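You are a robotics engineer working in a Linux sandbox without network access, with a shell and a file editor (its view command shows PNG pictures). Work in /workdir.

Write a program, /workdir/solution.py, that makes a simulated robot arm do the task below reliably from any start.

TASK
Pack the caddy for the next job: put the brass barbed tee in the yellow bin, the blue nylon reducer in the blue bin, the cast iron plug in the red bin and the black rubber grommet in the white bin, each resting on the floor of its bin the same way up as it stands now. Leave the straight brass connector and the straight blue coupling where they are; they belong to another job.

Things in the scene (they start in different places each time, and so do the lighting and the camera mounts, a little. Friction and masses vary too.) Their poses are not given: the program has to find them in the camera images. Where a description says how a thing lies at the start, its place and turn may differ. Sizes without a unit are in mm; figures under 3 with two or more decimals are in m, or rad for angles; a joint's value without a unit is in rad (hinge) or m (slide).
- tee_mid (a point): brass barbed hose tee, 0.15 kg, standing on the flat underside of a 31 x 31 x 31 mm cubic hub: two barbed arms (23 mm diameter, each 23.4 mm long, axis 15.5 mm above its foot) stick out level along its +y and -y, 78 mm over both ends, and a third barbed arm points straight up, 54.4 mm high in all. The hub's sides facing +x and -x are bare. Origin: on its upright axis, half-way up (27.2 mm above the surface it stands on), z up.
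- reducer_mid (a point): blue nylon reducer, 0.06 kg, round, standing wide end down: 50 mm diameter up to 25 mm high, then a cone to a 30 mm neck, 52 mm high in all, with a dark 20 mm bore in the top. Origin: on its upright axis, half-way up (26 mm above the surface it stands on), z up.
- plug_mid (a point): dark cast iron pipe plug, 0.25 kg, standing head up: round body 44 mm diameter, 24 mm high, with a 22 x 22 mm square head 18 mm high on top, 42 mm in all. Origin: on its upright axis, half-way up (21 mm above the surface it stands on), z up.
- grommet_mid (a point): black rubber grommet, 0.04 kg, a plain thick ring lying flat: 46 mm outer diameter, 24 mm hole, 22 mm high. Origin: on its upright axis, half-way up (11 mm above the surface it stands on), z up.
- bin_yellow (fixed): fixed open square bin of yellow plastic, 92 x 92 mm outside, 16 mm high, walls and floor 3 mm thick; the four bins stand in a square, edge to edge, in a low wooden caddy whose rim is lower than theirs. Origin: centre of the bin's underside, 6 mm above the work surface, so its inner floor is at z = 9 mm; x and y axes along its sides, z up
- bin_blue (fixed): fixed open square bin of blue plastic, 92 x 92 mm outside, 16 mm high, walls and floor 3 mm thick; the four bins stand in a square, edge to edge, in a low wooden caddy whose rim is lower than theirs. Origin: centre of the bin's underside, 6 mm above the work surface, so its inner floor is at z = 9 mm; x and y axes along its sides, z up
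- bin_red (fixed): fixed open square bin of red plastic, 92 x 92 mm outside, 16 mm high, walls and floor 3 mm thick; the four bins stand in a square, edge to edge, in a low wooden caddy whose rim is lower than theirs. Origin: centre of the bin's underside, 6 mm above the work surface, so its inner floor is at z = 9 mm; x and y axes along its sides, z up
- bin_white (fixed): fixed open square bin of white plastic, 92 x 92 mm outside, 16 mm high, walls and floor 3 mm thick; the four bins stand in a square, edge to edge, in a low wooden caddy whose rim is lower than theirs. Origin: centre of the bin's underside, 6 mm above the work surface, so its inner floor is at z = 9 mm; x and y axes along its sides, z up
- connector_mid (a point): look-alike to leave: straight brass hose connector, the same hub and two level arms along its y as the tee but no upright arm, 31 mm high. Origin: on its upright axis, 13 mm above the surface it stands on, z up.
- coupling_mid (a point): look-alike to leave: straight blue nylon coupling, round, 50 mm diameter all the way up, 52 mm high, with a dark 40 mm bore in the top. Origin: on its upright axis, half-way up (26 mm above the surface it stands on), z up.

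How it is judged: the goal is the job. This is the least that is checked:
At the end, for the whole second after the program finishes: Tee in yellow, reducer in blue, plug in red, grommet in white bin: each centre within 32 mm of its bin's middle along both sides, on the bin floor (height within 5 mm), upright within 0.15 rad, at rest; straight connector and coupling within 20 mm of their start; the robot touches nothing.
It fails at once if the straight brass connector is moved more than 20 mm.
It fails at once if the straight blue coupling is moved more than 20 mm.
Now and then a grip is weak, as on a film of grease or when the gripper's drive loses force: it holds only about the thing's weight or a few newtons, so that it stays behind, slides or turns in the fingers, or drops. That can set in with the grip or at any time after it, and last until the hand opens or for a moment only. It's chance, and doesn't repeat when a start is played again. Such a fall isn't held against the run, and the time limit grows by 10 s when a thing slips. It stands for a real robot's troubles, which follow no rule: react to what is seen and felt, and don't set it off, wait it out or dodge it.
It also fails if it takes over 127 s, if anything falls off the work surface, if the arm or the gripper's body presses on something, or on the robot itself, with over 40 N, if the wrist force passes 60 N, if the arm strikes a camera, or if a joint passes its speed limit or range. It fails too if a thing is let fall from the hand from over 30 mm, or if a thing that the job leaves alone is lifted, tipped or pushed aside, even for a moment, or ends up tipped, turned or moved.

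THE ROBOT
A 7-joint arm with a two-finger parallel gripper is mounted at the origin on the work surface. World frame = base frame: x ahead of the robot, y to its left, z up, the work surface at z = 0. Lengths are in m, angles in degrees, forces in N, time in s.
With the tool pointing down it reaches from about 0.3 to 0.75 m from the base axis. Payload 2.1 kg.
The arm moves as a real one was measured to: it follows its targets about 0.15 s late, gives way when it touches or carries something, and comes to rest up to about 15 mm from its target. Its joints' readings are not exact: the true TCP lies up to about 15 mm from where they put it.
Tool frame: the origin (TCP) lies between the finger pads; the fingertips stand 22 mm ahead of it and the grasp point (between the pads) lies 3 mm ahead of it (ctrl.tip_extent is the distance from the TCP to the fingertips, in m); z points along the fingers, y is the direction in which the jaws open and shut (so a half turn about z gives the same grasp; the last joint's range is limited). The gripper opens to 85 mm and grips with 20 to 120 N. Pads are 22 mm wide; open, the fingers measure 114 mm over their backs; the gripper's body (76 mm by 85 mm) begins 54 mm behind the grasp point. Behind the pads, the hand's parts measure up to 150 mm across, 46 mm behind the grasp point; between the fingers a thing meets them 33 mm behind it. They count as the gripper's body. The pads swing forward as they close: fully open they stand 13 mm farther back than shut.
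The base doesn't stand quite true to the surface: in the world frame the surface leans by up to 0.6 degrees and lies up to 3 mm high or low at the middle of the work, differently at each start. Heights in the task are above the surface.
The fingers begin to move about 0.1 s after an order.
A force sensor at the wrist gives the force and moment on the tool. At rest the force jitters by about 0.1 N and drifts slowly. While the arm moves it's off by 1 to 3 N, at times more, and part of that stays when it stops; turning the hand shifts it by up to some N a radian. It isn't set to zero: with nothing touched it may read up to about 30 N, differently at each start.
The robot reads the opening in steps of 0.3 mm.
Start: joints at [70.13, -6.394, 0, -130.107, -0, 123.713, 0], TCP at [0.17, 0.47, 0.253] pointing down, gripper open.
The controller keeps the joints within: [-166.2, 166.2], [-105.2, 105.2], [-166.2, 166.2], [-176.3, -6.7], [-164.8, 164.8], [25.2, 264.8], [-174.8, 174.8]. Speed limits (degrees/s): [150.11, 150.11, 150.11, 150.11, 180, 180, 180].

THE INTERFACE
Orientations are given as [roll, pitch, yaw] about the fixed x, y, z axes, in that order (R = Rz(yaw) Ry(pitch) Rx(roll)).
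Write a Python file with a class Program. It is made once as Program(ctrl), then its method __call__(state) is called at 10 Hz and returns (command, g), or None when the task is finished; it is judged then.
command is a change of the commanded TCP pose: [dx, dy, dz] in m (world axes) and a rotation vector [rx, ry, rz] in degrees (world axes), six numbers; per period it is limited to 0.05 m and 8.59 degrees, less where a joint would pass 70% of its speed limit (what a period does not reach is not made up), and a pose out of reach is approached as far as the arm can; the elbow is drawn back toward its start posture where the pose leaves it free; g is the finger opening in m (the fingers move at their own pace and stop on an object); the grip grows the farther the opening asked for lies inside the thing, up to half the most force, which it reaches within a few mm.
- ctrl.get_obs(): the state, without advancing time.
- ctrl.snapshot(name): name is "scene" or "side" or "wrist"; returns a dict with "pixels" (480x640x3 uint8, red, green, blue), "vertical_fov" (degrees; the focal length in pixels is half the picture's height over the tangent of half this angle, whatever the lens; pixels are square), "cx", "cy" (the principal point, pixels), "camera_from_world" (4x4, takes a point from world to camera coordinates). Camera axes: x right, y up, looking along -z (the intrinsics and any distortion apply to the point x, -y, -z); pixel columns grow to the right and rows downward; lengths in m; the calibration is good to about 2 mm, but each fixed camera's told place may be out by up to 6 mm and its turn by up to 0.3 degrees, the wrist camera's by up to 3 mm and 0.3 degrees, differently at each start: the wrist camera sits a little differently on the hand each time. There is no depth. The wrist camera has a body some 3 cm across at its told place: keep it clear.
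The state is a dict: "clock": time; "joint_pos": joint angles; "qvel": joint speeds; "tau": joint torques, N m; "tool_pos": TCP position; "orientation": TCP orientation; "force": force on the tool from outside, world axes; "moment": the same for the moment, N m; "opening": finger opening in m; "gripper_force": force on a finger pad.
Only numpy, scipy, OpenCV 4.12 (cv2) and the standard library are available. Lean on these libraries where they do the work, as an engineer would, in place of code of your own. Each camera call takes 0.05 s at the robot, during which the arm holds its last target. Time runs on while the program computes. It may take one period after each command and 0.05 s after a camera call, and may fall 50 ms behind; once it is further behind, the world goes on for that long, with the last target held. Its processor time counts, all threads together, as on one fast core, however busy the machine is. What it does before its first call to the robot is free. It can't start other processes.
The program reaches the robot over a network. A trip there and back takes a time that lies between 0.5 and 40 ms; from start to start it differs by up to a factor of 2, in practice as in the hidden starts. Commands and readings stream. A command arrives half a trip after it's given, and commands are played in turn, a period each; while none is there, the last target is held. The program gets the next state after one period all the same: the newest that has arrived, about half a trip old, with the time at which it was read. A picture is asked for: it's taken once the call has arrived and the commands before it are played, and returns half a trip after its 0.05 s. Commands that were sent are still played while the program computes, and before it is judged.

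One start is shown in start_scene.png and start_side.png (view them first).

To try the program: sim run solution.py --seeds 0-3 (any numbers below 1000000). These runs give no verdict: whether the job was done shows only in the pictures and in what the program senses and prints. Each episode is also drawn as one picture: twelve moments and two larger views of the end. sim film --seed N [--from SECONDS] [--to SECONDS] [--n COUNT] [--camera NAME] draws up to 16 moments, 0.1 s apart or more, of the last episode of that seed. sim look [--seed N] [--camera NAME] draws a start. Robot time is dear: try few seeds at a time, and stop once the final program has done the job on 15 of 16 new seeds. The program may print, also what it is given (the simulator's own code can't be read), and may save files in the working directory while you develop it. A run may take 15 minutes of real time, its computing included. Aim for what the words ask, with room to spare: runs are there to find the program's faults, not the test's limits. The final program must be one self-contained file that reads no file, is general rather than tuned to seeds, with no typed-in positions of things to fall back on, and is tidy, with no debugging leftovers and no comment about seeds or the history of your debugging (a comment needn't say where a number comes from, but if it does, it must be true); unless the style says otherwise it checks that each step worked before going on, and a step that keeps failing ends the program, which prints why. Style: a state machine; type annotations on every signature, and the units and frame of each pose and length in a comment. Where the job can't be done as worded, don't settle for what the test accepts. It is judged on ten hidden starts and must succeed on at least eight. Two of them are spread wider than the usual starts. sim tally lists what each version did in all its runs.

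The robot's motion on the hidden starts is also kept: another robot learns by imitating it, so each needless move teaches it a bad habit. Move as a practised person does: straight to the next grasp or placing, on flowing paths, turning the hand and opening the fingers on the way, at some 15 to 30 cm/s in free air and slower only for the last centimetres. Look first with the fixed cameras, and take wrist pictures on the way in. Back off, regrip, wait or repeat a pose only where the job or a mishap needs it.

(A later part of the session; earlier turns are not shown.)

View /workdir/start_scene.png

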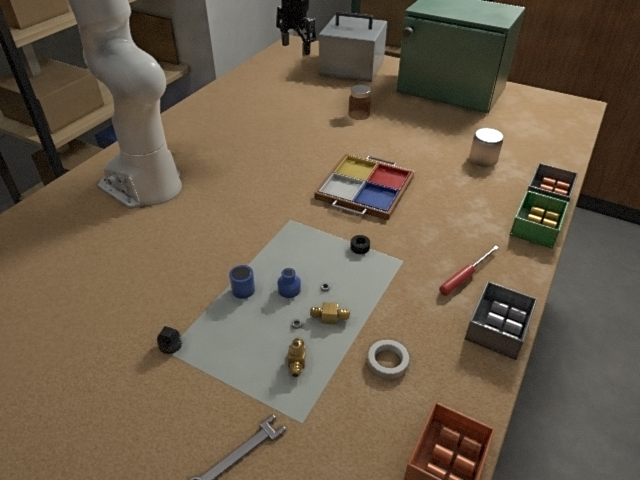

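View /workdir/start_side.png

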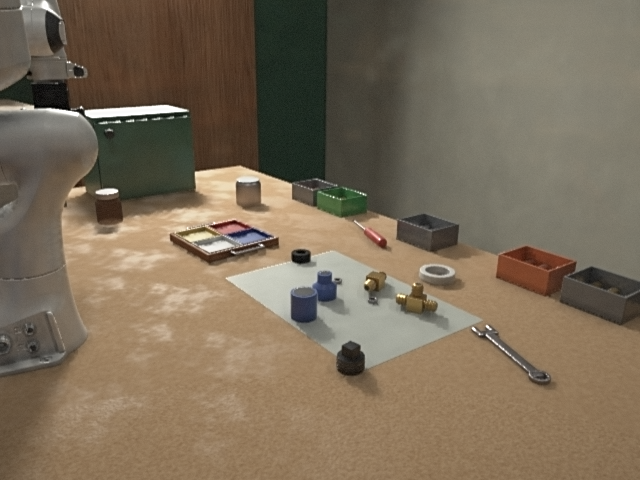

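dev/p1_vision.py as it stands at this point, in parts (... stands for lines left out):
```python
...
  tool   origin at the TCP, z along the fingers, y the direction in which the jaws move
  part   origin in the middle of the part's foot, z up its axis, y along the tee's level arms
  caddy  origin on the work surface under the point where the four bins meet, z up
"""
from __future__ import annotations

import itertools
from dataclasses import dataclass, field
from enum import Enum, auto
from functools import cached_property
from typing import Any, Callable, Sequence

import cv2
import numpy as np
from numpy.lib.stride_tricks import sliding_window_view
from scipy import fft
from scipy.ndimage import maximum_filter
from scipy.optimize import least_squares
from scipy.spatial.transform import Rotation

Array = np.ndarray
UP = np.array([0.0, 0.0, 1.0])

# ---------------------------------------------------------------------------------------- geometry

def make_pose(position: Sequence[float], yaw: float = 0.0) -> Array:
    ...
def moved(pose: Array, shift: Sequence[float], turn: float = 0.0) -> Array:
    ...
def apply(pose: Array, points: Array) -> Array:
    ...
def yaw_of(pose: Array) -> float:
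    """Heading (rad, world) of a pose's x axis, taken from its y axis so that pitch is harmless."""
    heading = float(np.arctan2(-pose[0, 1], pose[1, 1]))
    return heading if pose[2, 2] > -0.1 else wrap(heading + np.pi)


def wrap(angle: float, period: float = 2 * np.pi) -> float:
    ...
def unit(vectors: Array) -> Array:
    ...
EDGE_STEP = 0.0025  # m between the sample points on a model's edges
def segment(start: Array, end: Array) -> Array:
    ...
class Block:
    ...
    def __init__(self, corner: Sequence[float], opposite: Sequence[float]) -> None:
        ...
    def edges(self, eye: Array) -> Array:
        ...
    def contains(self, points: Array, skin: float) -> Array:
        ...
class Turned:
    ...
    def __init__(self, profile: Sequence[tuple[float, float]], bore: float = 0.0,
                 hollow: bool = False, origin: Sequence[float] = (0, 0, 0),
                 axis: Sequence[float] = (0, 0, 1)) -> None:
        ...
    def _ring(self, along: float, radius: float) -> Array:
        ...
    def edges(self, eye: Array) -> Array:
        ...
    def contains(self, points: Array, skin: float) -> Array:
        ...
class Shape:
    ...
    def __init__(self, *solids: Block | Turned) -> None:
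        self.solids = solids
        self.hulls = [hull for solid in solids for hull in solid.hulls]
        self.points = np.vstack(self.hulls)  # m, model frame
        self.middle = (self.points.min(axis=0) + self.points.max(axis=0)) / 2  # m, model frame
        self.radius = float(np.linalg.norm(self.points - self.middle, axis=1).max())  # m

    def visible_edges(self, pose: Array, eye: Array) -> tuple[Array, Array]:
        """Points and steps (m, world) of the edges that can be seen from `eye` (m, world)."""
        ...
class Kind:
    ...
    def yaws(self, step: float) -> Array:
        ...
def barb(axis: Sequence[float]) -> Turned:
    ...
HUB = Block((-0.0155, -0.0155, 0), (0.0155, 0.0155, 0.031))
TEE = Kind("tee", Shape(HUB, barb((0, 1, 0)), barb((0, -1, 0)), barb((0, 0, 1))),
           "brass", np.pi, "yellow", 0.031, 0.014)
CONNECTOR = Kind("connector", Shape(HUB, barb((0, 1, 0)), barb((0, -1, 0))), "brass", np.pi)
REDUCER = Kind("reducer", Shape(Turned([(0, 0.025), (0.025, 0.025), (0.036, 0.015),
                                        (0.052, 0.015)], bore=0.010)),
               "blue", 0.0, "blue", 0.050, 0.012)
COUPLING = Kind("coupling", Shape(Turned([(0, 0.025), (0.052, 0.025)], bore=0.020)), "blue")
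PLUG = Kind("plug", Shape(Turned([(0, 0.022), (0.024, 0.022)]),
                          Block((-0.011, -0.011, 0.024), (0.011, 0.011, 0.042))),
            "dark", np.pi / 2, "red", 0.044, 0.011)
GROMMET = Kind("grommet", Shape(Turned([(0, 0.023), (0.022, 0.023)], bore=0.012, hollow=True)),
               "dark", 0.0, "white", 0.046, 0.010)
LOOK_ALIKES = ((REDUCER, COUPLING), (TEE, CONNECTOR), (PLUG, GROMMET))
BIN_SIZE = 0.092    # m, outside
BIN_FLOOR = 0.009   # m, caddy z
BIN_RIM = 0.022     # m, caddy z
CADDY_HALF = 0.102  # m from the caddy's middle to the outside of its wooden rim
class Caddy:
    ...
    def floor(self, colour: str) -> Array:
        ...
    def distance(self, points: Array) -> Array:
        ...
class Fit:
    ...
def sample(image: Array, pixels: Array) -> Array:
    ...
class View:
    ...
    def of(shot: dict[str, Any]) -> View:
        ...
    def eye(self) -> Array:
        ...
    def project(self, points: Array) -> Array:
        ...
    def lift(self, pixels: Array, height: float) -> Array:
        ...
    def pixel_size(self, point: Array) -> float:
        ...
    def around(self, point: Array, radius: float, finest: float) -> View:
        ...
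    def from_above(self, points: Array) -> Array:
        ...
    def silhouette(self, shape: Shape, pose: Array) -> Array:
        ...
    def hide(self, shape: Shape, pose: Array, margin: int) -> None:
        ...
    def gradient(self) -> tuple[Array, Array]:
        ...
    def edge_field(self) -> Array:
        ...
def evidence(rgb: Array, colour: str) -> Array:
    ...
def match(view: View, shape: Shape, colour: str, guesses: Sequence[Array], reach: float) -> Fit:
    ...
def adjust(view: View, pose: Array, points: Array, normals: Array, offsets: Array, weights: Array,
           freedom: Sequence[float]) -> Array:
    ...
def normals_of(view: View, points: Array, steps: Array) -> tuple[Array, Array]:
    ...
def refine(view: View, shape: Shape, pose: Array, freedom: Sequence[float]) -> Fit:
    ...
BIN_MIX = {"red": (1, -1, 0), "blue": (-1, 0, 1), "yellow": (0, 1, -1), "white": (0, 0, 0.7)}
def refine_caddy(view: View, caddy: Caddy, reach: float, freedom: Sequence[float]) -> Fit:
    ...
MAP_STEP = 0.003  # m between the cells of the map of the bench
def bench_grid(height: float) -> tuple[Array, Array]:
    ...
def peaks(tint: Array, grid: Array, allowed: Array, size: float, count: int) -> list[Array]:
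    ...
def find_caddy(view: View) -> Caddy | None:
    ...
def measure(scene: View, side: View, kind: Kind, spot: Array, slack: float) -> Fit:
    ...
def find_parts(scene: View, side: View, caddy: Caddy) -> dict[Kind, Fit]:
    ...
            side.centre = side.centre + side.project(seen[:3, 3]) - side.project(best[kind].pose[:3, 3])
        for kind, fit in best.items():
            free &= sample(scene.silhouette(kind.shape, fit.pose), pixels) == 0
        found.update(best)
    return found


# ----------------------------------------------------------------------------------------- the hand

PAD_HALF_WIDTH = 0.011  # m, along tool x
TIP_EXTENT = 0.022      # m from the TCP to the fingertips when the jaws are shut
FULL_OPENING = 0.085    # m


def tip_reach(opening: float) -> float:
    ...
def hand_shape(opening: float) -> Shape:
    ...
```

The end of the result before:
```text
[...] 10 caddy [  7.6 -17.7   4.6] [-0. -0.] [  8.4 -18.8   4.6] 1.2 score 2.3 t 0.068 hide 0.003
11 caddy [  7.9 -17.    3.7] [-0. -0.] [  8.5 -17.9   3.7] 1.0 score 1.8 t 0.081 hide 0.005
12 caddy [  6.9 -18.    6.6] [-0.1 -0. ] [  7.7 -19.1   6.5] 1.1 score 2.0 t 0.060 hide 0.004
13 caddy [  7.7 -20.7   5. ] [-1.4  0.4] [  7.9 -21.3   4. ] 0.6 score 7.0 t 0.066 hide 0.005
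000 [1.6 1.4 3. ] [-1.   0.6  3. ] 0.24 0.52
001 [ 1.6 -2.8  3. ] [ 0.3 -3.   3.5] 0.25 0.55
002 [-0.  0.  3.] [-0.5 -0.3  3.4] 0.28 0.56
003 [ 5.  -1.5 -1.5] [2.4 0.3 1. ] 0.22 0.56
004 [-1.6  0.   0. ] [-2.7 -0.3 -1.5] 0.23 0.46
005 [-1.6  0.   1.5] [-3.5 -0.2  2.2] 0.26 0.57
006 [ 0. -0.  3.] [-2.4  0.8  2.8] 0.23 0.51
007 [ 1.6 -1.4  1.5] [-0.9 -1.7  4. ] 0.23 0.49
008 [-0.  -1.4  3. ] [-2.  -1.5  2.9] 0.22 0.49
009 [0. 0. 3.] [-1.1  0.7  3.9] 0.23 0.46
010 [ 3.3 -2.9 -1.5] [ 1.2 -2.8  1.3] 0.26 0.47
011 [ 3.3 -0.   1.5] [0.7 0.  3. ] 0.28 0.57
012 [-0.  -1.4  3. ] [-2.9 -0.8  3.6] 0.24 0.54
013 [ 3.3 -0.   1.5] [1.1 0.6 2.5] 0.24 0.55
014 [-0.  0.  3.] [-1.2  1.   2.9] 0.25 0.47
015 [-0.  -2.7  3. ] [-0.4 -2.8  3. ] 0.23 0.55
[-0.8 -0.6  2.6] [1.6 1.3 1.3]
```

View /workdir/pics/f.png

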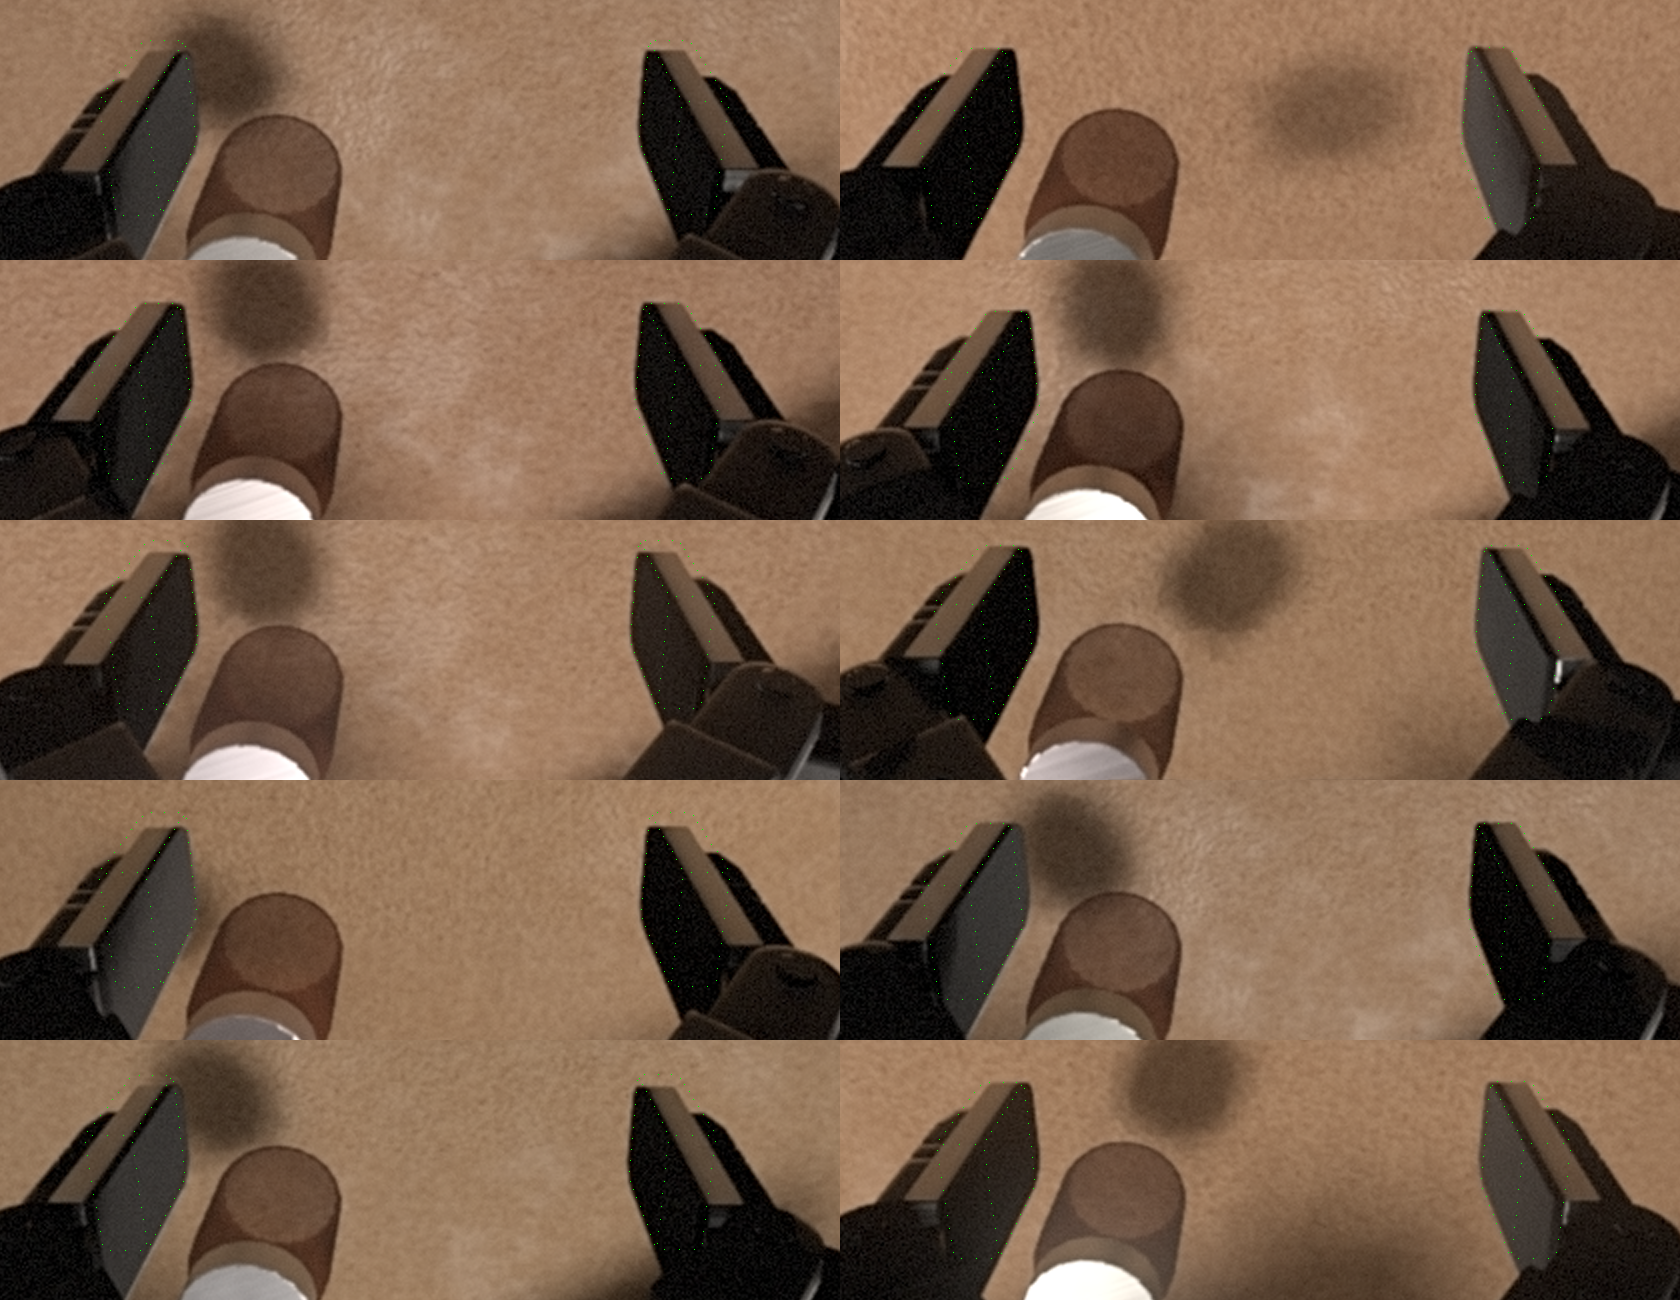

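```bash
cd /workdir; cat > dev/p2_control.py <<'E'

def clearance(tool: Array, opening: float, points: Array) -> float:
    """Least gap (m) between points (m, world) and the hand on its way down to `tool` (world)."""
    local = apply(np.linalg.inv(tool), points)
    gaps = []
    for box in hand_shape(opening).solids:
        outside = np.maximum(np.maximum(box.low - local, local - box.high), 0)
        outside[:, 2] = np.maximum(local[:, 2] - box.high[2], 0)
        gaps.append(np.linalg.norm(outside, axis=1).min(initial=1.0))
    return float(min(gaps))


# ------------------------------------------------------------------------------------------- motion

PERIOD = 0.1        # s between commands
LAG = 0.19          # s by which the arm trails its target
LEVER = 0.2         # m of travel that one rad of turning counts as
TRAVEL_SPEED = 0.26  # m/s, level
LIFT_SPEED = 0.18   # m/s, up and down
ACCELERATION = 0.55  # m/s^2


def tool_pose(stance: Array) -> Array:
    """Tool frame in the world for a stance: TCP x, y, z (m, world), yaw and pitch (rad)."""
    pose = make_pose(stance[:3])
    pose[:3, :3] = Rotation.from_euler("xyz", (np.pi, stance[4], stance[3])).as_matrix()
    return pose


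def measured_pose(state: dict[str, Any]) -> Array:
    """Tool frame in the world, as the joint readings give it."""
    pose = make_pose(state["tool_pos"])
    pose[:3, :3] = Rotation.from_euler("xyz", state["orientation"], degrees=True).as_matrix()
    return pose


def pursue(velocity: Array, way: Array, speed: float, arrival: float = 0.0) -> Array:
    """Next velocity (m/s) that covers `way` (m) smoothly and ends at the speed `arrival` (m/s)."""
    distance, change = float(np.linalg.norm(way)), ACCELERATION * PERIOD
    braking = np.sqrt(1.5 * ACCELERATION * distance + (arrival + change / 3) ** 2) - change / 3
    wanted = unit(way) * min(speed, braking, max(distance / PERIOD, arrival))
    step = wanted - velocity
    limit = change if np.dot(step, velocity) >= 0 else 1.6 * change
    return velocity + unit(step) * min(float(np.linalg.norm(step)), limit)


class Arm:
    """Moves a reference stance smoothly and trims the command so that the real arm follows it."""

    LEVEL = [0, 1, 3, 4]  # the entries of a stance that move together
    SCALE = np.array([1.0, 1.0, LEVER, LEVER])

    def __init__(self, state: dict[str, Any]) -> None:
        self.pose = measured_pose(state)  # tool frame in the world, as last read
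        self.stance = np.r_[self.pose[:3, 3], np.radians(state["orientation"][2]), 0.0]
        self.level_velocity = np.zeros(4)  # m/s
        self.climb = np.zeros(1)  # m/s
        self.trim = np.zeros(6)  # shift (m) and rotation vector (rad), world, added to the stance
        self.stray = np.zeros(3)  # m, world: where the TCP is, less where it should be by now
        self.sent = tool_pose(self.stance)  # commanded tool frame in the world
        self.times = [state["clock"] - PERIOD]  # s, at which each entry of `history` was the target
        self.history = [np.r_[self.stance, self.trim]]

    def sense(self, state: dict[str, Any], trimming: bool) -> None:
        """Take in a reading and, if `trimming`, learn the sag and friction that hold the arm back."""
        now = state["clock"]
        self.times = [*self.times[-12:], max(now - PERIOD, self.times[-1]), now]
        self.history = [*self.history[-12:], self.history[-1], np.r_[self.stance, self.trim]]
        earlier, due = np.array([np.interp((now - LAG - 0.15, now - LAG), self.times, column)
                                 for column in np.transpose(self.history)]).T
        self.pose = measured_pose(state)
        expected = tool_pose(due)
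        self.stray = self.pose[:3, 3] - expected[:3, 3]
        twist = Rotation.from_matrix(self.pose[:3, :3] @ expected[:3, :3].T).as_rotvec()
        if trimming:
            # A fast arm's error is mostly timing, so an axis learns only while it is slow.
            rate = (due - earlier)[:5] / 0.15
            level = np.linalg.norm(rate[self.LEVEL] * self.SCALE)
            speed = np.full(6, level)
            speed[2] = np.hypot(level, rate[2])
            gain = 0.5 / (1 + (speed / 0.05) ** 2)
            limit = np.repeat((0.02, 0.05), 3)
            self.trim = np.clip(self.trim + gain * (due[5:] - np.r_[self.stray, twist] - self.trim),
                                -limit, limit)

    def way_to(self, goal: Array) -> Array:
        """The level part of the way to a stance, with turning counted in m."""
        return (goal - self.stance)[self.LEVEL] * self.SCALE

    def advance(self, way: Array, height: float, speed: float = LIFT_SPEED,
                arrival: float = 0.0) -> None:
        """One period along a level `way` (m) and toward TCP z = `height` (m, world)."""
        self.level_velocity = pursue(self.level_velocity, way, TRAVEL_SPEED)
        self.climb = pursue(self.climb, height - self.stance[2:3], speed, arrival)
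        self.stance[self.LEVEL] += self.level_velocity * PERIOD / self.SCALE
        self.stance[2] += self.climb[0] * PERIOD

    def hold(self) -> None:
        """One period of coming to rest."""
        self.advance(np.zeros(4), self.stance[2])

    def yield_to_contact(self) -> None:
        """Stop pressing: take the height at which the arm is held up as the reference."""
        self.stance[2], self.climb[0] = self.pose[2, 3] - 0.001, 0.0

    def command(self) -> Array:
        """Change of the commanded TCP pose: shift (m) and rotation vector (degrees), world."""
        wanted = tool_pose(self.stance)
        shift = wanted[:3, 3] + self.trim[:3] - self.sent[:3, 3]
        turn = (Rotation.from_rotvec(self.trim[3:])
                * Rotation.from_matrix(wanted[:3, :3] @ self.sent[:3, :3].T)).as_rotvec()
        shift = unit(shift) * min(np.linalg.norm(shift), 0.045)
        turn = unit(turn) * min(np.linalg.norm(turn), 0.145)
        self.sent[:3, 3] += shift
        self.sent[:3, :3] = Rotation.from_rotvec(turn).as_matrix() @ self.sent[:3, :3]
        return np.r_[shift, np.degrees(turn)]


@dataclass
class Leg:
    """An arch from one place to the next. Heights are of the TCP (m, world z)."""

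    start: Array   # stance at which it began
    leave: float   # level motion begins above this
    cruise: float  # least height in mid-way, m above the goal
    enter: float   # the hand must be over the goal by here, m above the goal
    hang: float    # m from the TCP down to the lowest point of the hand and its load

    def follow(self, arm: Arm, goal: Array, obstacles: Array, cleared: bool) -> bool:
        """Advance toward stance `goal` over the obstacles (m, world); True once lined up above it.

        The last drop is the caller's, and it is only offered when `cleared`.
        """
        way = arm.way_to(goal)
        left = float(np.linalg.norm(way))
        if cleared and left < 0.006 and arm.stance[2] > goal[2] + self.enter + 0.03:
            return True
        if cleared and left < 0.002 and np.linalg.norm(arm.stray[:2]) < 0.005:
            return True
        shares = np.linspace(0, 1, 2 + int(left / 0.008))
        path = arm.stance[:2] + shares[:, None] * way[:2]
        beside = np.maximum(cdist(path, obstacles[:, :2]) - 0.042, 0)
        needed = (obstacles[:, 2] + 0.02 + self.hang - 2.5 * beside).max(axis=1)
        whole = max(float(np.linalg.norm(goal[:2] - self.start[:2])), 0.081)
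        top = goal[2] + self.cruise
        height = max(needed.max(), np.interp(left, (0, 0.08, whole),
                                             (goal[2] + self.enter, top, max(top, self.start[2]))))
        soon = arm.stance[2] + max(arm.climb[0], 0) * PERIOD
        if soon < self.leave and np.linalg.norm(arm.stance[:2] - self.start[:2]) < 0.003:
            way, height = 0 * way, max(height, self.leave + 0.005)
        elif (needed > soon + 0.008).any():
            way = way * shares[np.argmax(needed > soon + 0.008)]
        arm.advance(way, height)
        return False


# ------------------------------------------------------------------------------------ state machine

JAW_GAP = 0.010       # m between each pad and the part on the way down
CONTACT_FORCE = 3.5   # N that tell that a part stands on something
BLOCKED_FORCE = 12.0  # N that tell that the empty hand has run into something
MAX_TRIES = 4         # grasps of one part


class State(Enum):
    """What the robot is doing."""

    SURVEY = auto()    # map the bench with the fixed cameras
    CHOOSE = auto()    # pick the next part and its grasp
    REACH = auto()     # arch over to it, measuring it with the wrist camera
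    DESCEND = auto()   # lower the open fingers around it
    GRIP = auto()      # close, and check what is held
    CARRY = auto()     # arch over to its bin, measuring the caddy
    SET_DOWN = auto()  # lower it until the floor is felt
    RELEASE = auto()   # open the fingers
    WITHDRAW = auto()  # rise clear, and check that it stands in its bin
    SEARCH = auto()    # find a part that is not where it should be
    DONE = auto()


class Failure(Exception):
    """A step keeps failing, so the program ends."""


class Program:
    """The job as a state machine: each handler does one period's work or names the next state."""

    def __init__(self, ctrl: Any) -> None:
        self.ctrl = ctrl
        self.handlers: dict[State, Callable[[], State | None]] = {
            State.SURVEY: self.survey, State.CHOOSE: self.choose, State.REACH: self.reach,
            State.DESCEND: self.descend, State.GRIP: self.grip, State.CARRY: self.carry,
            State.SET_DOWN: self.set_down, State.RELEASE: self.release,
            State.WITHDRAW: self.withdraw, State.SEARCH: self.search}
        self.state = State.SURVEY
        self.ticks = 0  # periods spent in the state
        self.reading = ctrl.get_obs()
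        self.arm = Arm(self.reading)
        self.forces: list[float] = []  # N, world z, the latest readings
        self.free_force = 0.0  # N, world z, read while nothing is touched
        self.jaws = FULL_OPENING  # m, the opening asked for
        self.mount = np.eye(4)  # wrist camera frame in the tool frame
        self.caddy = Caddy(np.eye(4), {})
        self.caddy_seen = False  # by the wrist camera
        self.parts: dict[Kind, Array] = {}  # part frames in the world
        self.clutter = np.zeros((0, 3))  # m, world: points on other things that lie about
        self.todo: list[Kind] = []
        self.tries: Counter[Kind] = Counter()
        self.kind = TEE  # the part in work
        self.opening = FULL_OPENING  # m, for coming down around it
        self.yaw = 0.0  # rad, world, of the hand at the end of the leg
        self.held = np.eye(4)  # part frame in the tool frame
        self.leg = Leg(self.arm.stance.copy(), 0.0, 0.0, 0.0, 0.0)
        self.looks = 0  # wrist pictures taken on this leg
        self.sightings = 0  # those of them in which the target was found

    def __call__(self, state: dict[str, Any]) -> tuple[Array, float] | None:
        self.reading = state
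        self.forces = [*self.forces[-5:], float(state["force"][2])]
        self.arm.sense(state, self.state not in (State.GRIP, State.RELEASE))
        try:
            while self.state is not State.DONE:
                following = self.handlers[self.state]()
                if following is None:
                    self.ticks += 1
                    return self.arm.command(), self.jaws
                self.state, self.ticks = following, 0
        except Failure as failure:
            print(f"Stopped: {failure}.")
            return None
        print("All four parts stand in their bins.")
        return None

    # Helpers

    def wrist_view(self) -> View:
        """A wrist picture with the hand masked out."""
        view = View.of(self.ctrl.snapshot("wrist"))
        view.hide(hand_shape(self.reading["opening"]), self.tool_in(view), 8)
        return view

    def tool_in(self, view: View) -> Array:
        """Tool frame in the world at the moment of a wrist picture."""
        return view.camera @ np.linalg.inv(self.mount)

    def obstacles(self, but: Kind | None = None) -> Array:
        """Points (m, world) on the caddy's rim and on all parts but one."""
        rim = np.linspace(-CADDY_HALF, CADDY_HALF, 21)
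        square = np.array([(a, b, BIN_RIM) for a in rim for b in rim[::10]])
        clouds = [apply(self.caddy.pose, np.vstack([square, square[:, [1, 0, 2]]]))]
        clouds += [apply(pose, kind.shape.cloud) for kind, pose in self.parts.items()
                   if kind is not but]
        return np.vstack(clouds)

    def begin_leg(self, rise: float, cruise: float, enter: float, hang: float) -> None:
        """Start an arch that first rises by `rise`; all lengths in m, as in `Leg`."""
        stance = self.arm.stance.copy()
        self.leg = Leg(stance, stance[2] + rise, cruise, enter, hang)
        self.looks = self.sightings = 0

    def look_is_due(self, goal: Array) -> bool:
        """Whether to take a wrist picture: on closing in on stance `goal`, and again above it."""
        distance = np.linalg.norm(self.arm.pose[:2, 3] - goal[:2])
        turn = abs(wrap(yaw_of(self.arm.pose) - goal[3]))
        if self.looks == 0:
            return distance < 0.09 and turn < 0.7 and self.arm.pose[2, 3] > goal[2] + 0.035
        return distance < 0.012 and turn < 0.15 and (self.looks == 1 or self.sightings == 0)

    def turning_cost(self, yaw: float, place: Array) -> float:
        """Effort (rad) of turning the hand to `yaw` (rad, world) over `place` (m, world)."""
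        twist = abs(yaw - np.arctan2(place[1], place[0]))
        return abs(yaw - self.arm.stance[3]) + 0.3 * twist + 10 * max(twist - 2.0, 0)

    def grasp_stance(self, kind: Kind, yaw: float) -> Array:
        """Stance that grips a part with the hand at `yaw` (rad, world), or as near as it allows."""
        pose = self.parts[kind]
        if kind is TEE:
            yaw += wrap(yaw_of(pose) + np.pi / 2 - yaw, np.pi)
        return np.r_[pose[:3, 3] + UP * (kind.tip_height + tip_reach(kind.width)), yaw, 0.0]

    def best_grasp(self, kind: Kind) -> tuple[float, float]:
        """The hand's yaw (rad, world) with the best mix of room and little turning, and the room (m)."""
        place = self.parts[kind][:3, 3]
        near = [points[np.linalg.norm(points[:, :2] - place[:2], axis=1) < 0.11]
                for points in (self.obstacles(but=kind), self.clutter)]
        hand = hand_shape(kind.width + 2 * JAW_GAP)
        step = np.pi if kind is TEE else np.pi / 18
        options = []
        for yaw in self.arm.stance[3] + np.arange(-np.pi, np.pi + 0.01, step):
            stance = self.grasp_stance(kind, yaw)
            room, spare = (clearance(hand, tool_pose(stance), points) for points in near)
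            cost = (self.turning_cost(stance[3], place) + 250 * max(0.018 - room, 0)
                    + 100 * max(0.012 - spare, 0))
            options.append((cost, stance[3], room))
        return min(options)[1:]

    def place_stance(self) -> Array:
        """Stance that stands the held part in the middle of its bin."""
        offset = apply(tool_pose(np.r_[0, 0, 0, self.yaw, 0]), self.held[:3, 3])
        return np.r_[self.caddy.floor(self.kind.bin_colour) - offset, self.yaw, 0.0]

    def shift_map(self, shift: Array) -> None:
        """Carry a correction (m, world) measured on one part over to the things around it."""
        for kind, pose in self.parts.items():
            if self.caddy.distance(pose[:3, 3]) > 0:
                self.parts[kind] = moved(pose, shift)
        self.clutter = self.clutter + shift
        if not self.caddy_seen:
            self.caddy.pose = moved(self.caddy.pose, shift)

    def look_at_part(self) -> None:
        """Measure the part in work with the wrist camera."""
        kind, view = self.kind, self.wrist_view()
        pose = self.parts[kind]
        heights, reach = ((0.0,), 0.012) if self.sightings else ((-0.012, 0.0, 0.012), 0.04)
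        rough = match(view, kind.shape, kind.colour, [moved(pose, UP * z) for z in heights], reach)
        fit = refine(view, kind.shape, rough.pose, (0.005, 0.006, 0, 0.1))
        self.looks += 1
        print("part", kind.name, ((fit.pose - pose)[:3, 3] * 1e3).round(1), "%.2f %.2f" % (rough.score, fit.score))
        if rough.score > 0.35 and fit.score > 0.35:
            self.shift_map(fit.pose[:3, 3] - pose[:3, 3])
            self.parts[kind] = fit.pose
            self.sightings += 1

    def look_at_caddy(self) -> None:
        """Measure the caddy with the wrist camera, past the held part."""
        view = self.wrist_view()
        view.hide(self.kind.shape, self.tool_in(view) @ self.held, 12)
        for kind, pose in self.parts.items():
            view.hide(kind.shape, pose, 6)
        old = self.caddy.pose
        fit = refine_caddy(view, self.caddy, 0.012 if self.sightings else 0.027,
                           (0.01, 0.002, 0, 0.05))
        self.looks += 1
        print("caddy", ((fit.pose - old)[:3, 3] * 1e3).round(1), "%.1f %.1f" % (np.degrees(yaw_of(fit.pose) - yaw_of(old)), fit.score))
        if fit.score > 1.2:
            for kind, pose in self.parts.items():
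                if self.caddy.distance(pose[:3, 3]) < 0:
                    self.parts[kind] = fit.pose @ np.linalg.inv(old) @ pose
            self.yaw += wrap(yaw_of(fit.pose) - yaw_of(old))
            self.caddy.pose, self.caddy_seen = fit.pose, True
            self.sightings += 1

    def pressing(self) -> float:
        """Upward force (N) on the hand beyond what was read in free air."""
        return self.forces[-1] - self.free_force

    # States

    def survey(self) -> State | None:
        scene, side, wrist = (View.of(self.ctrl.snapshot(name)) for name in ("scene", "side", "wrist"))
        self.mount = np.linalg.inv(self.arm.pose) @ wrist.camera
        caddy = find_caddy(scene)
        found = find_parts(scene, side, caddy) if caddy else {}
        if caddy is None or len(found) < 6:
            if self.ticks >= 2:
                raise Failure("the fixed cameras do not show the caddy and all six parts")
            return None
        self.caddy = caddy
        self.parts = {kind: fit.pose for kind, fit in found.items()}
        self.clutter = find_clutter(scene, self.parts)
        self.todo = [kind for kind in self.parts if kind.bin_colour]
        return State.CHOOSE

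    def choose(self) -> State | None:
        """Clear the parts nearest the caddy first, but leave a hemmed-in one for later."""
        if not self.todo:
            return State.DONE
        grasps = {kind: self.best_grasp(kind) for kind in self.todo}
        self.kind = min(self.todo, key=lambda kind: self.caddy.distance(self.parts[kind][:3, 3])
                        + 50 * max(0.01 - grasps[kind][1], 0))
        self.tries[self.kind] += 1
        if self.tries[self.kind] > MAX_TRIES:
            raise Failure(f"the {self.kind.name} is not in its bin after {MAX_TRIES} tries")
        self.yaw, room = grasps[self.kind]
        print("choose", self.kind.name, "%.0f room %.1f" % (np.degrees(self.yaw), room * 1e3))
        self.opening = self.kind.width + 2 * float(np.clip(JAW_GAP - (0.01 - room) / 2, 0.006, JAW_GAP))
        self.begin_leg(0.0, 0.105, self.kind.shape.height + 0.008 - self.kind.tip_height, TIP_EXTENT)
        return State.REACH

    def reach(self) -> State | None:
        goal = self.grasp_stance(self.kind, self.yaw)
        self.jaws = self.opening
        if self.look_is_due(goal):
            self.look_at_part()
            goal = self.grasp_stance(self.kind, self.yaw)
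            if self.looks >= 3 and not self.sightings:
                return State.SEARCH
        if self.leg.follow(self.arm, goal, self.obstacles(but=self.kind), self.sightings > 0):
            self.free_force = float(np.median(self.forces))
            return State.DESCEND
        return None

    def descend(self) -> State | None:
        if self.looks < 2 and self.look_is_due(self.grasp_stance(self.kind, self.yaw)):
            self.look_at_part()
        goal = self.grasp_stance(self.kind, self.yaw)
        if self.pressing() > BLOCKED_FORCE:
            print(f"The fingers met something on the way down to the {self.kind.name}.")
            self.arm.yield_to_contact()
            return State.SEARCH
        error = self.arm.pose[:3, 3] - goal[:3]
        if (abs(error[2]) < 0.008 and np.linalg.norm(error[:2]) < 0.004) or self.ticks > 25:
            return State.GRIP
        self.arm.advance(self.arm.way_to(goal), goal[2], 0.14)
        return None

    def grip(self) -> State | None:
        self.jaws = 0.0
        excess = self.reading["opening"] - self.kind.width
        if abs(excess) < 0.004 and self.reading["gripper_force"] > 15:
            self.held = np.linalg.inv(self.arm.pose) @ self.parts.pop(self.kind)
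            print("held", (self.held[:3, 3] * 1e3).round(1), self.reading["opening"])
            self.held[1, 3] = 0.0
            floor = self.caddy.floor(self.kind.bin_colour)
            outward = np.arctan2(*(floor - self.caddy.pose[:3, 3])[1::-1])
            # On a diagonal the tee and the fingers have the most room. Turned inward, the hand would
            # put the wrist camera outside the caddy, where it sees little of it.
            self.yaw = min(outward + np.arange(-6, 7) * np.pi / 2, key=lambda yaw: self.turning_cost(
                yaw, floor) + (np.cos(yaw - outward) < -0.5))
            self.begin_leg(0.02, 0.05, BIN_RIM - BIN_FLOOR + 0.012, self.held[2, 3])
            return State.CARRY
        if excess < -0.004 or self.ticks > 12:
            print(f"The fingers have no firm hold of the {self.kind.name}.")
            return State.SEARCH
        goal = self.grasp_stance(self.kind, self.yaw)
        self.arm.advance(self.arm.way_to(goal), goal[2])
        return None

    def lost(self) -> bool:
        """Whether the held part has left the fingers; if so, note where it went."""
        if self.reading["opening"] > self.kind.width - 0.005:
            return False
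        print(f"The {self.kind.name} slipped from the fingers.")
        place = apply(self.arm.pose, self.held[:3, 3])
        self.parts[self.kind] = make_pose((*place[:2], self.caddy.pose[2, 3]),
                                          yaw_of(self.arm.pose) + np.pi / 2)
        return True

    def carry(self) -> State | None:
        if self.lost():
            return State.SEARCH
        if self.look_is_due(self.place_stance()):
            self.look_at_caddy()
            if self.looks >= 4 and not self.sightings:
                raise Failure("the wrist camera does not find the caddy")
        if self.leg.follow(self.arm, self.place_stance(), self.obstacles(), self.sightings > 0):
            self.free_force = float(np.median(self.forces))
            return State.SET_DOWN
        return None

    def set_down(self) -> State | None:
        if self.lost():
            return State.SEARCH
        if self.looks < 2 and self.look_is_due(self.place_stance()):
            self.look_at_caddy()
        goal = self.place_stance()
        above = self.arm.pose[2, 3] - goal[2]
        if (self.pressing() > CONTACT_FORCE and above < 0.03) or self.pressing() > BLOCKED_FORCE:
            print("contact", ((self.arm.pose[:3, 3] - goal[:3]) * 1e3).round(1), self.pressing())
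            self.arm.yield_to_contact()
            self.parts[self.kind] = make_pose(self.caddy.floor(self.kind.bin_colour),
                                              yaw_of(self.arm.pose @ self.held))
            return State.RELEASE
        if self.arm.stance[2] < goal[2] - 0.03:
            raise Failure(f"no floor is felt under the {self.kind.name}")
        if self.arm.stance[2] > goal[2] + 0.006:
            self.arm.advance(self.arm.way_to(goal), goal[2] + 0.004, 0.12, 0.03)
        else:
            self.arm.advance(self.arm.way_to(goal), goal[2] - 0.04, 0.03)
        return None

    def release(self) -> State | None:
        self.jaws = self.kind.width + 0.009
        if self.reading["opening"] > self.kind.width + 0.003:
            return State.WITHDRAW
        if self.ticks > 15:
            raise Failure("the fingers do not open")
        self.arm.hold()
        return None

    def withdraw(self) -> State | None:
        kind = self.kind
        pose = self.parts[kind]
        top = pose[2, 3] + kind.shape.height + TIP_EXTENT
        if self.arm.pose[2, 3] > top - 0.012:
            view = self.wrist_view()
            rough = match(view, kind.shape, "", [pose], 0.02)
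            fit = refine(view, kind.shape, rough.pose, (0.005, 0.002, 0, 0.1))
            print("check", ((fit.pose - pose)[:3, 3] * 1e3).round(1), "%.2f %.2f" % (rough.score, fit.score))
            self.todo.remove(kind)
            return State.CHOOSE
        self.arm.advance(np.zeros(4), max(top + 0.04, pose[2, 3] + 0.12))
        return None

    def search(self) -> State | None:
        self.jaws = FULL_OPENING
        if self.ticks > 20:
            self.wrist_view(); self.ctrl.snapshot("scene"); self.ctrl.snapshot("side")
            raise Failure("lost")
        self.arm.advance(np.zeros(4), 0.2)
        return None
E
python3 - <<'E'
s=open('/workdir/dev/p1_vision.py').read()
s=s.replace("from dataclasses import dataclass, field","from collections import Counter\nfrom dataclasses import dataclass")
s=s.replace("from scipy.spatial.transform","from scipy.spatial.distance import cdist\nfrom scipy.spatial.transform")
s=s.replace("""        self.radius = float(np.linalg.norm(self.points - self.middle, axis=1).max())  # m
""","""        self.radius = float(np.linalg.norm(self.points - self.middle, axis=1).max())  # m
        self.height = float(self.points[:, 2].max())  # m
        self.cloud = np.vstack([solid.creases[::2, :3] for solid in solids])  # m, model frame
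""")
s=s.replace('''    heading = float(np.arctan2(-pose[0, 1], pose[1, 1]))
    return heading if pose[2, 2] > -0.1 else wrap(heading + np.pi)
''','''    return float(np.arctan2(pose[1, 0], pose[0, 0]))
''').replace("Heading (rad, world) of a pose's x axis, taken from its y axis so that pitch is harmless.","Heading (rad, world) of a pose's x axis.")
s=s.replace('''# ----------------------------------------------------------------------------------------- the hand
''','''def find_clutter(scene: View, parts: dict[Kind, Array]) -> Array:
    """Points (m, world) on small bright or red things, such as nuts, tape and tools."""
    brightness = np.log(cv2.GaussianBlur(scene.rgb.mean(axis=2), (0, 0), 0.7) + 10)
    marked = cv2.morphologyEx(brightness, cv2.MORPH_TOPHAT, np.ones((13, 13), np.uint8)) > 0.3
    marked |= evidence(scene.rgb, "red") > 0.5
    for kind, pose in parts.items():
        marked &= cv2.dilate(scene.silhouette(kind.shape, pose), np.ones((7, 7), np.uint8)) == 0
    return scene.lift(np.argwhere(marked)[:, ::-1], 0.012) + 0.008 * UP


# ----------------------------------------------------------------------------------------- the hand
''')
open('/workdir/dev/p1_vision.py','w').write(s)
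s=open('/workdir/dev/p2_control.py').read()
s=s.replace("def clearance(tool: Array, opening: float, points: Array)","def clearance(hand: Shape, tool: Array, points: Array)").replace("for box in hand_shape(opening).solids:","for box in hand.solids:")
open('/workdir/dev/p2_control.py','w').write(s)
E
cat > dev/p3_log.py <<'E'


import pickle, os, time
class _Ctrl:
    def __init__(s,c,f): s.c,s.f=c,f; s.tip_extent=c.tip_extent
    def get_obs(s): return s.c.get_obs()
    def snapshot(s,n):
        r=s.c.snapshot(n); p=s.p
        pickle.dump(('pic',n,r,dict(p.reading),p.state.name,p.kind.name,{k.name:v.copy() for k,v in p.parts.items()},p.caddy.pose.copy(),p.caddy.bins,p.held.copy(),p.mount.copy()),s.f); s.f.flush(); return r
_P=Program
class Program(_P):
    def __init__(s,c):
        os.makedirs('/workdir/runs',exist_ok=True)
        n=len(os.listdir('/workdir/runs'))
        while True:
            try: s.f=open('/workdir/runs/r%03d.pkl'%n,'xb');break
            except FileExistsError: n+=1
        print('log r%03d'%n)
        w=_Ctrl(c,s.f); w.p=s; super().__init__(w)
    def __call__(s,st):
        r=super().__call__(st)
        pickle.dump(('tick',dict(st),s.state.name,s.kind.name,s.arm.stance.copy(),s.arm.trim.copy(),s.arm.stray.copy(),s.jaws,r),s.f); s.f.flush()
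        return r
E
cat > dev/show.py <<'E'
import pickle,sys,numpy as np
np.set_printoptions(precision=1,suppress=True,linewidth=220,floatmode='fixed')
def load(n):
    f=open('/workdir/runs/r%03d.pkl'%int(n),'rb');L=[]
    while True:
        try: L.append(pickle.load(f))
        except EOFError: return L
if __name__=='__main__':
  a,b=(float(sys.argv[2]),float(sys.argv[3])) if len(sys.argv)>2 else (0,999)
  for e in load(sys.argv[1]):
    if e[0]=='pic':
        if a<=e[3]['clock']<=b: print('   pic',e[1])
    elif a<=e[1]['clock']<=b:
        st=e[1];print('%.2f %-8s'%(st['clock'],e[2]),'ref',(e[4][:3]*1e3).round().astype(int),'%.0f'%np.degrees(e[4][3]),'z %.1f'%(st['tool_pos'][2]*1e3),'stray',e[6]*1e3,'trim',e[5][:3]*1e3,'Fz %.1f o %.1f g %.0f'%(st['force'][2],st['opening']*1e3,st['gripper_force']))
E
cat dev/p1_vision.py dev/p2_control.py dev/p3_log.py > dev/try.py; time sim run dev/try.py --seeds 0
```

```text
seed 0: ran (35.47 s, 0.54 s of it while the program computed)
  peaks (forces smoothed over 0.04 s; joint_speed as a share of its limit): {'wrist_N': 11.86, 'joint_speed': 0.35}
  printed:
    log r000
    choose grommet 70 room 50.9
    part grommet [ 16.7 -15.4  -2. ] 1.59 0.82
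    part grommet [-5.1  2.7  1.5] 1.53 0.85
    held [-1.2 -0.5 28.8] 0.043392
    caddy [ 5.8 -1.7  0.1] 1.4 2.0
    caddy [-6.4 -4.5 10.1] -0.4 5.6
    contact [-1.5 -0.8 -9.4] 32.13898335775839
    check [ 3.2  1.8 -8.7] 0.62 0.70
    choose plug 105 room 1000.0
    part plug [-5.3 -5.2  9. ] 1.40 0.78
    part plug [-1.4  0.2 -0.4] 0.80 0.80
    held [ 0.5 -4.1 32.1] 0.041358
    caddy [ 1.9 -2.4  1.4] -0.2 7.3
    caddy [1.  2.6 0.1] 0.5 10.1
    contact [-0.4 -0.6 -2.4] 7.240876511055796
    check [ 3.   5.1 -7.5] 0.87 0.64
    choose tee 94 room 48.1
    part tee [ 1.9  5.1 -8. ] 0.94 0.72
    part tee [-1.5  4.2  0. ] 1.21 0.67
    held [ 1.4 -2.3 33.9] 0.029832
    caddy [-5.6 -1.9 -7.8] -0.6 4.0
    caddy [ 1.9 -0.8  2.2] 0.1 6.0
    contact [ 0.7 -0.4 -2.5] 7.018950212048217
    check [ 0.2 -2.5  1.9] 0.80 0.64
    choose reducer 25 room 1000.0
    part reducer [ 0.5 -6.5  4.1] 1.80 0.76
    part reducer [-3.   2.4 -0.3] 1.68 0.73
    held [-2.7 -1.1 34. ] 0.04746
    caddy [ 2.2 -2.7  2.1] 0.1 9.7
    caddy [0.7 3.3 4.6] 0.3 7.9
    contact [ 0.2 -0.8 -5.8] 5.041143790457609
    check [ 1.3 -1.8 -4.4] 0.60 0.67
    All four parts stand in their bins.
seed 0 drawn, picture: /workdir/pics/film_18_0.png
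1 run

real	1m17.990s
user	0m0.039s
sys	0m0.008s
```

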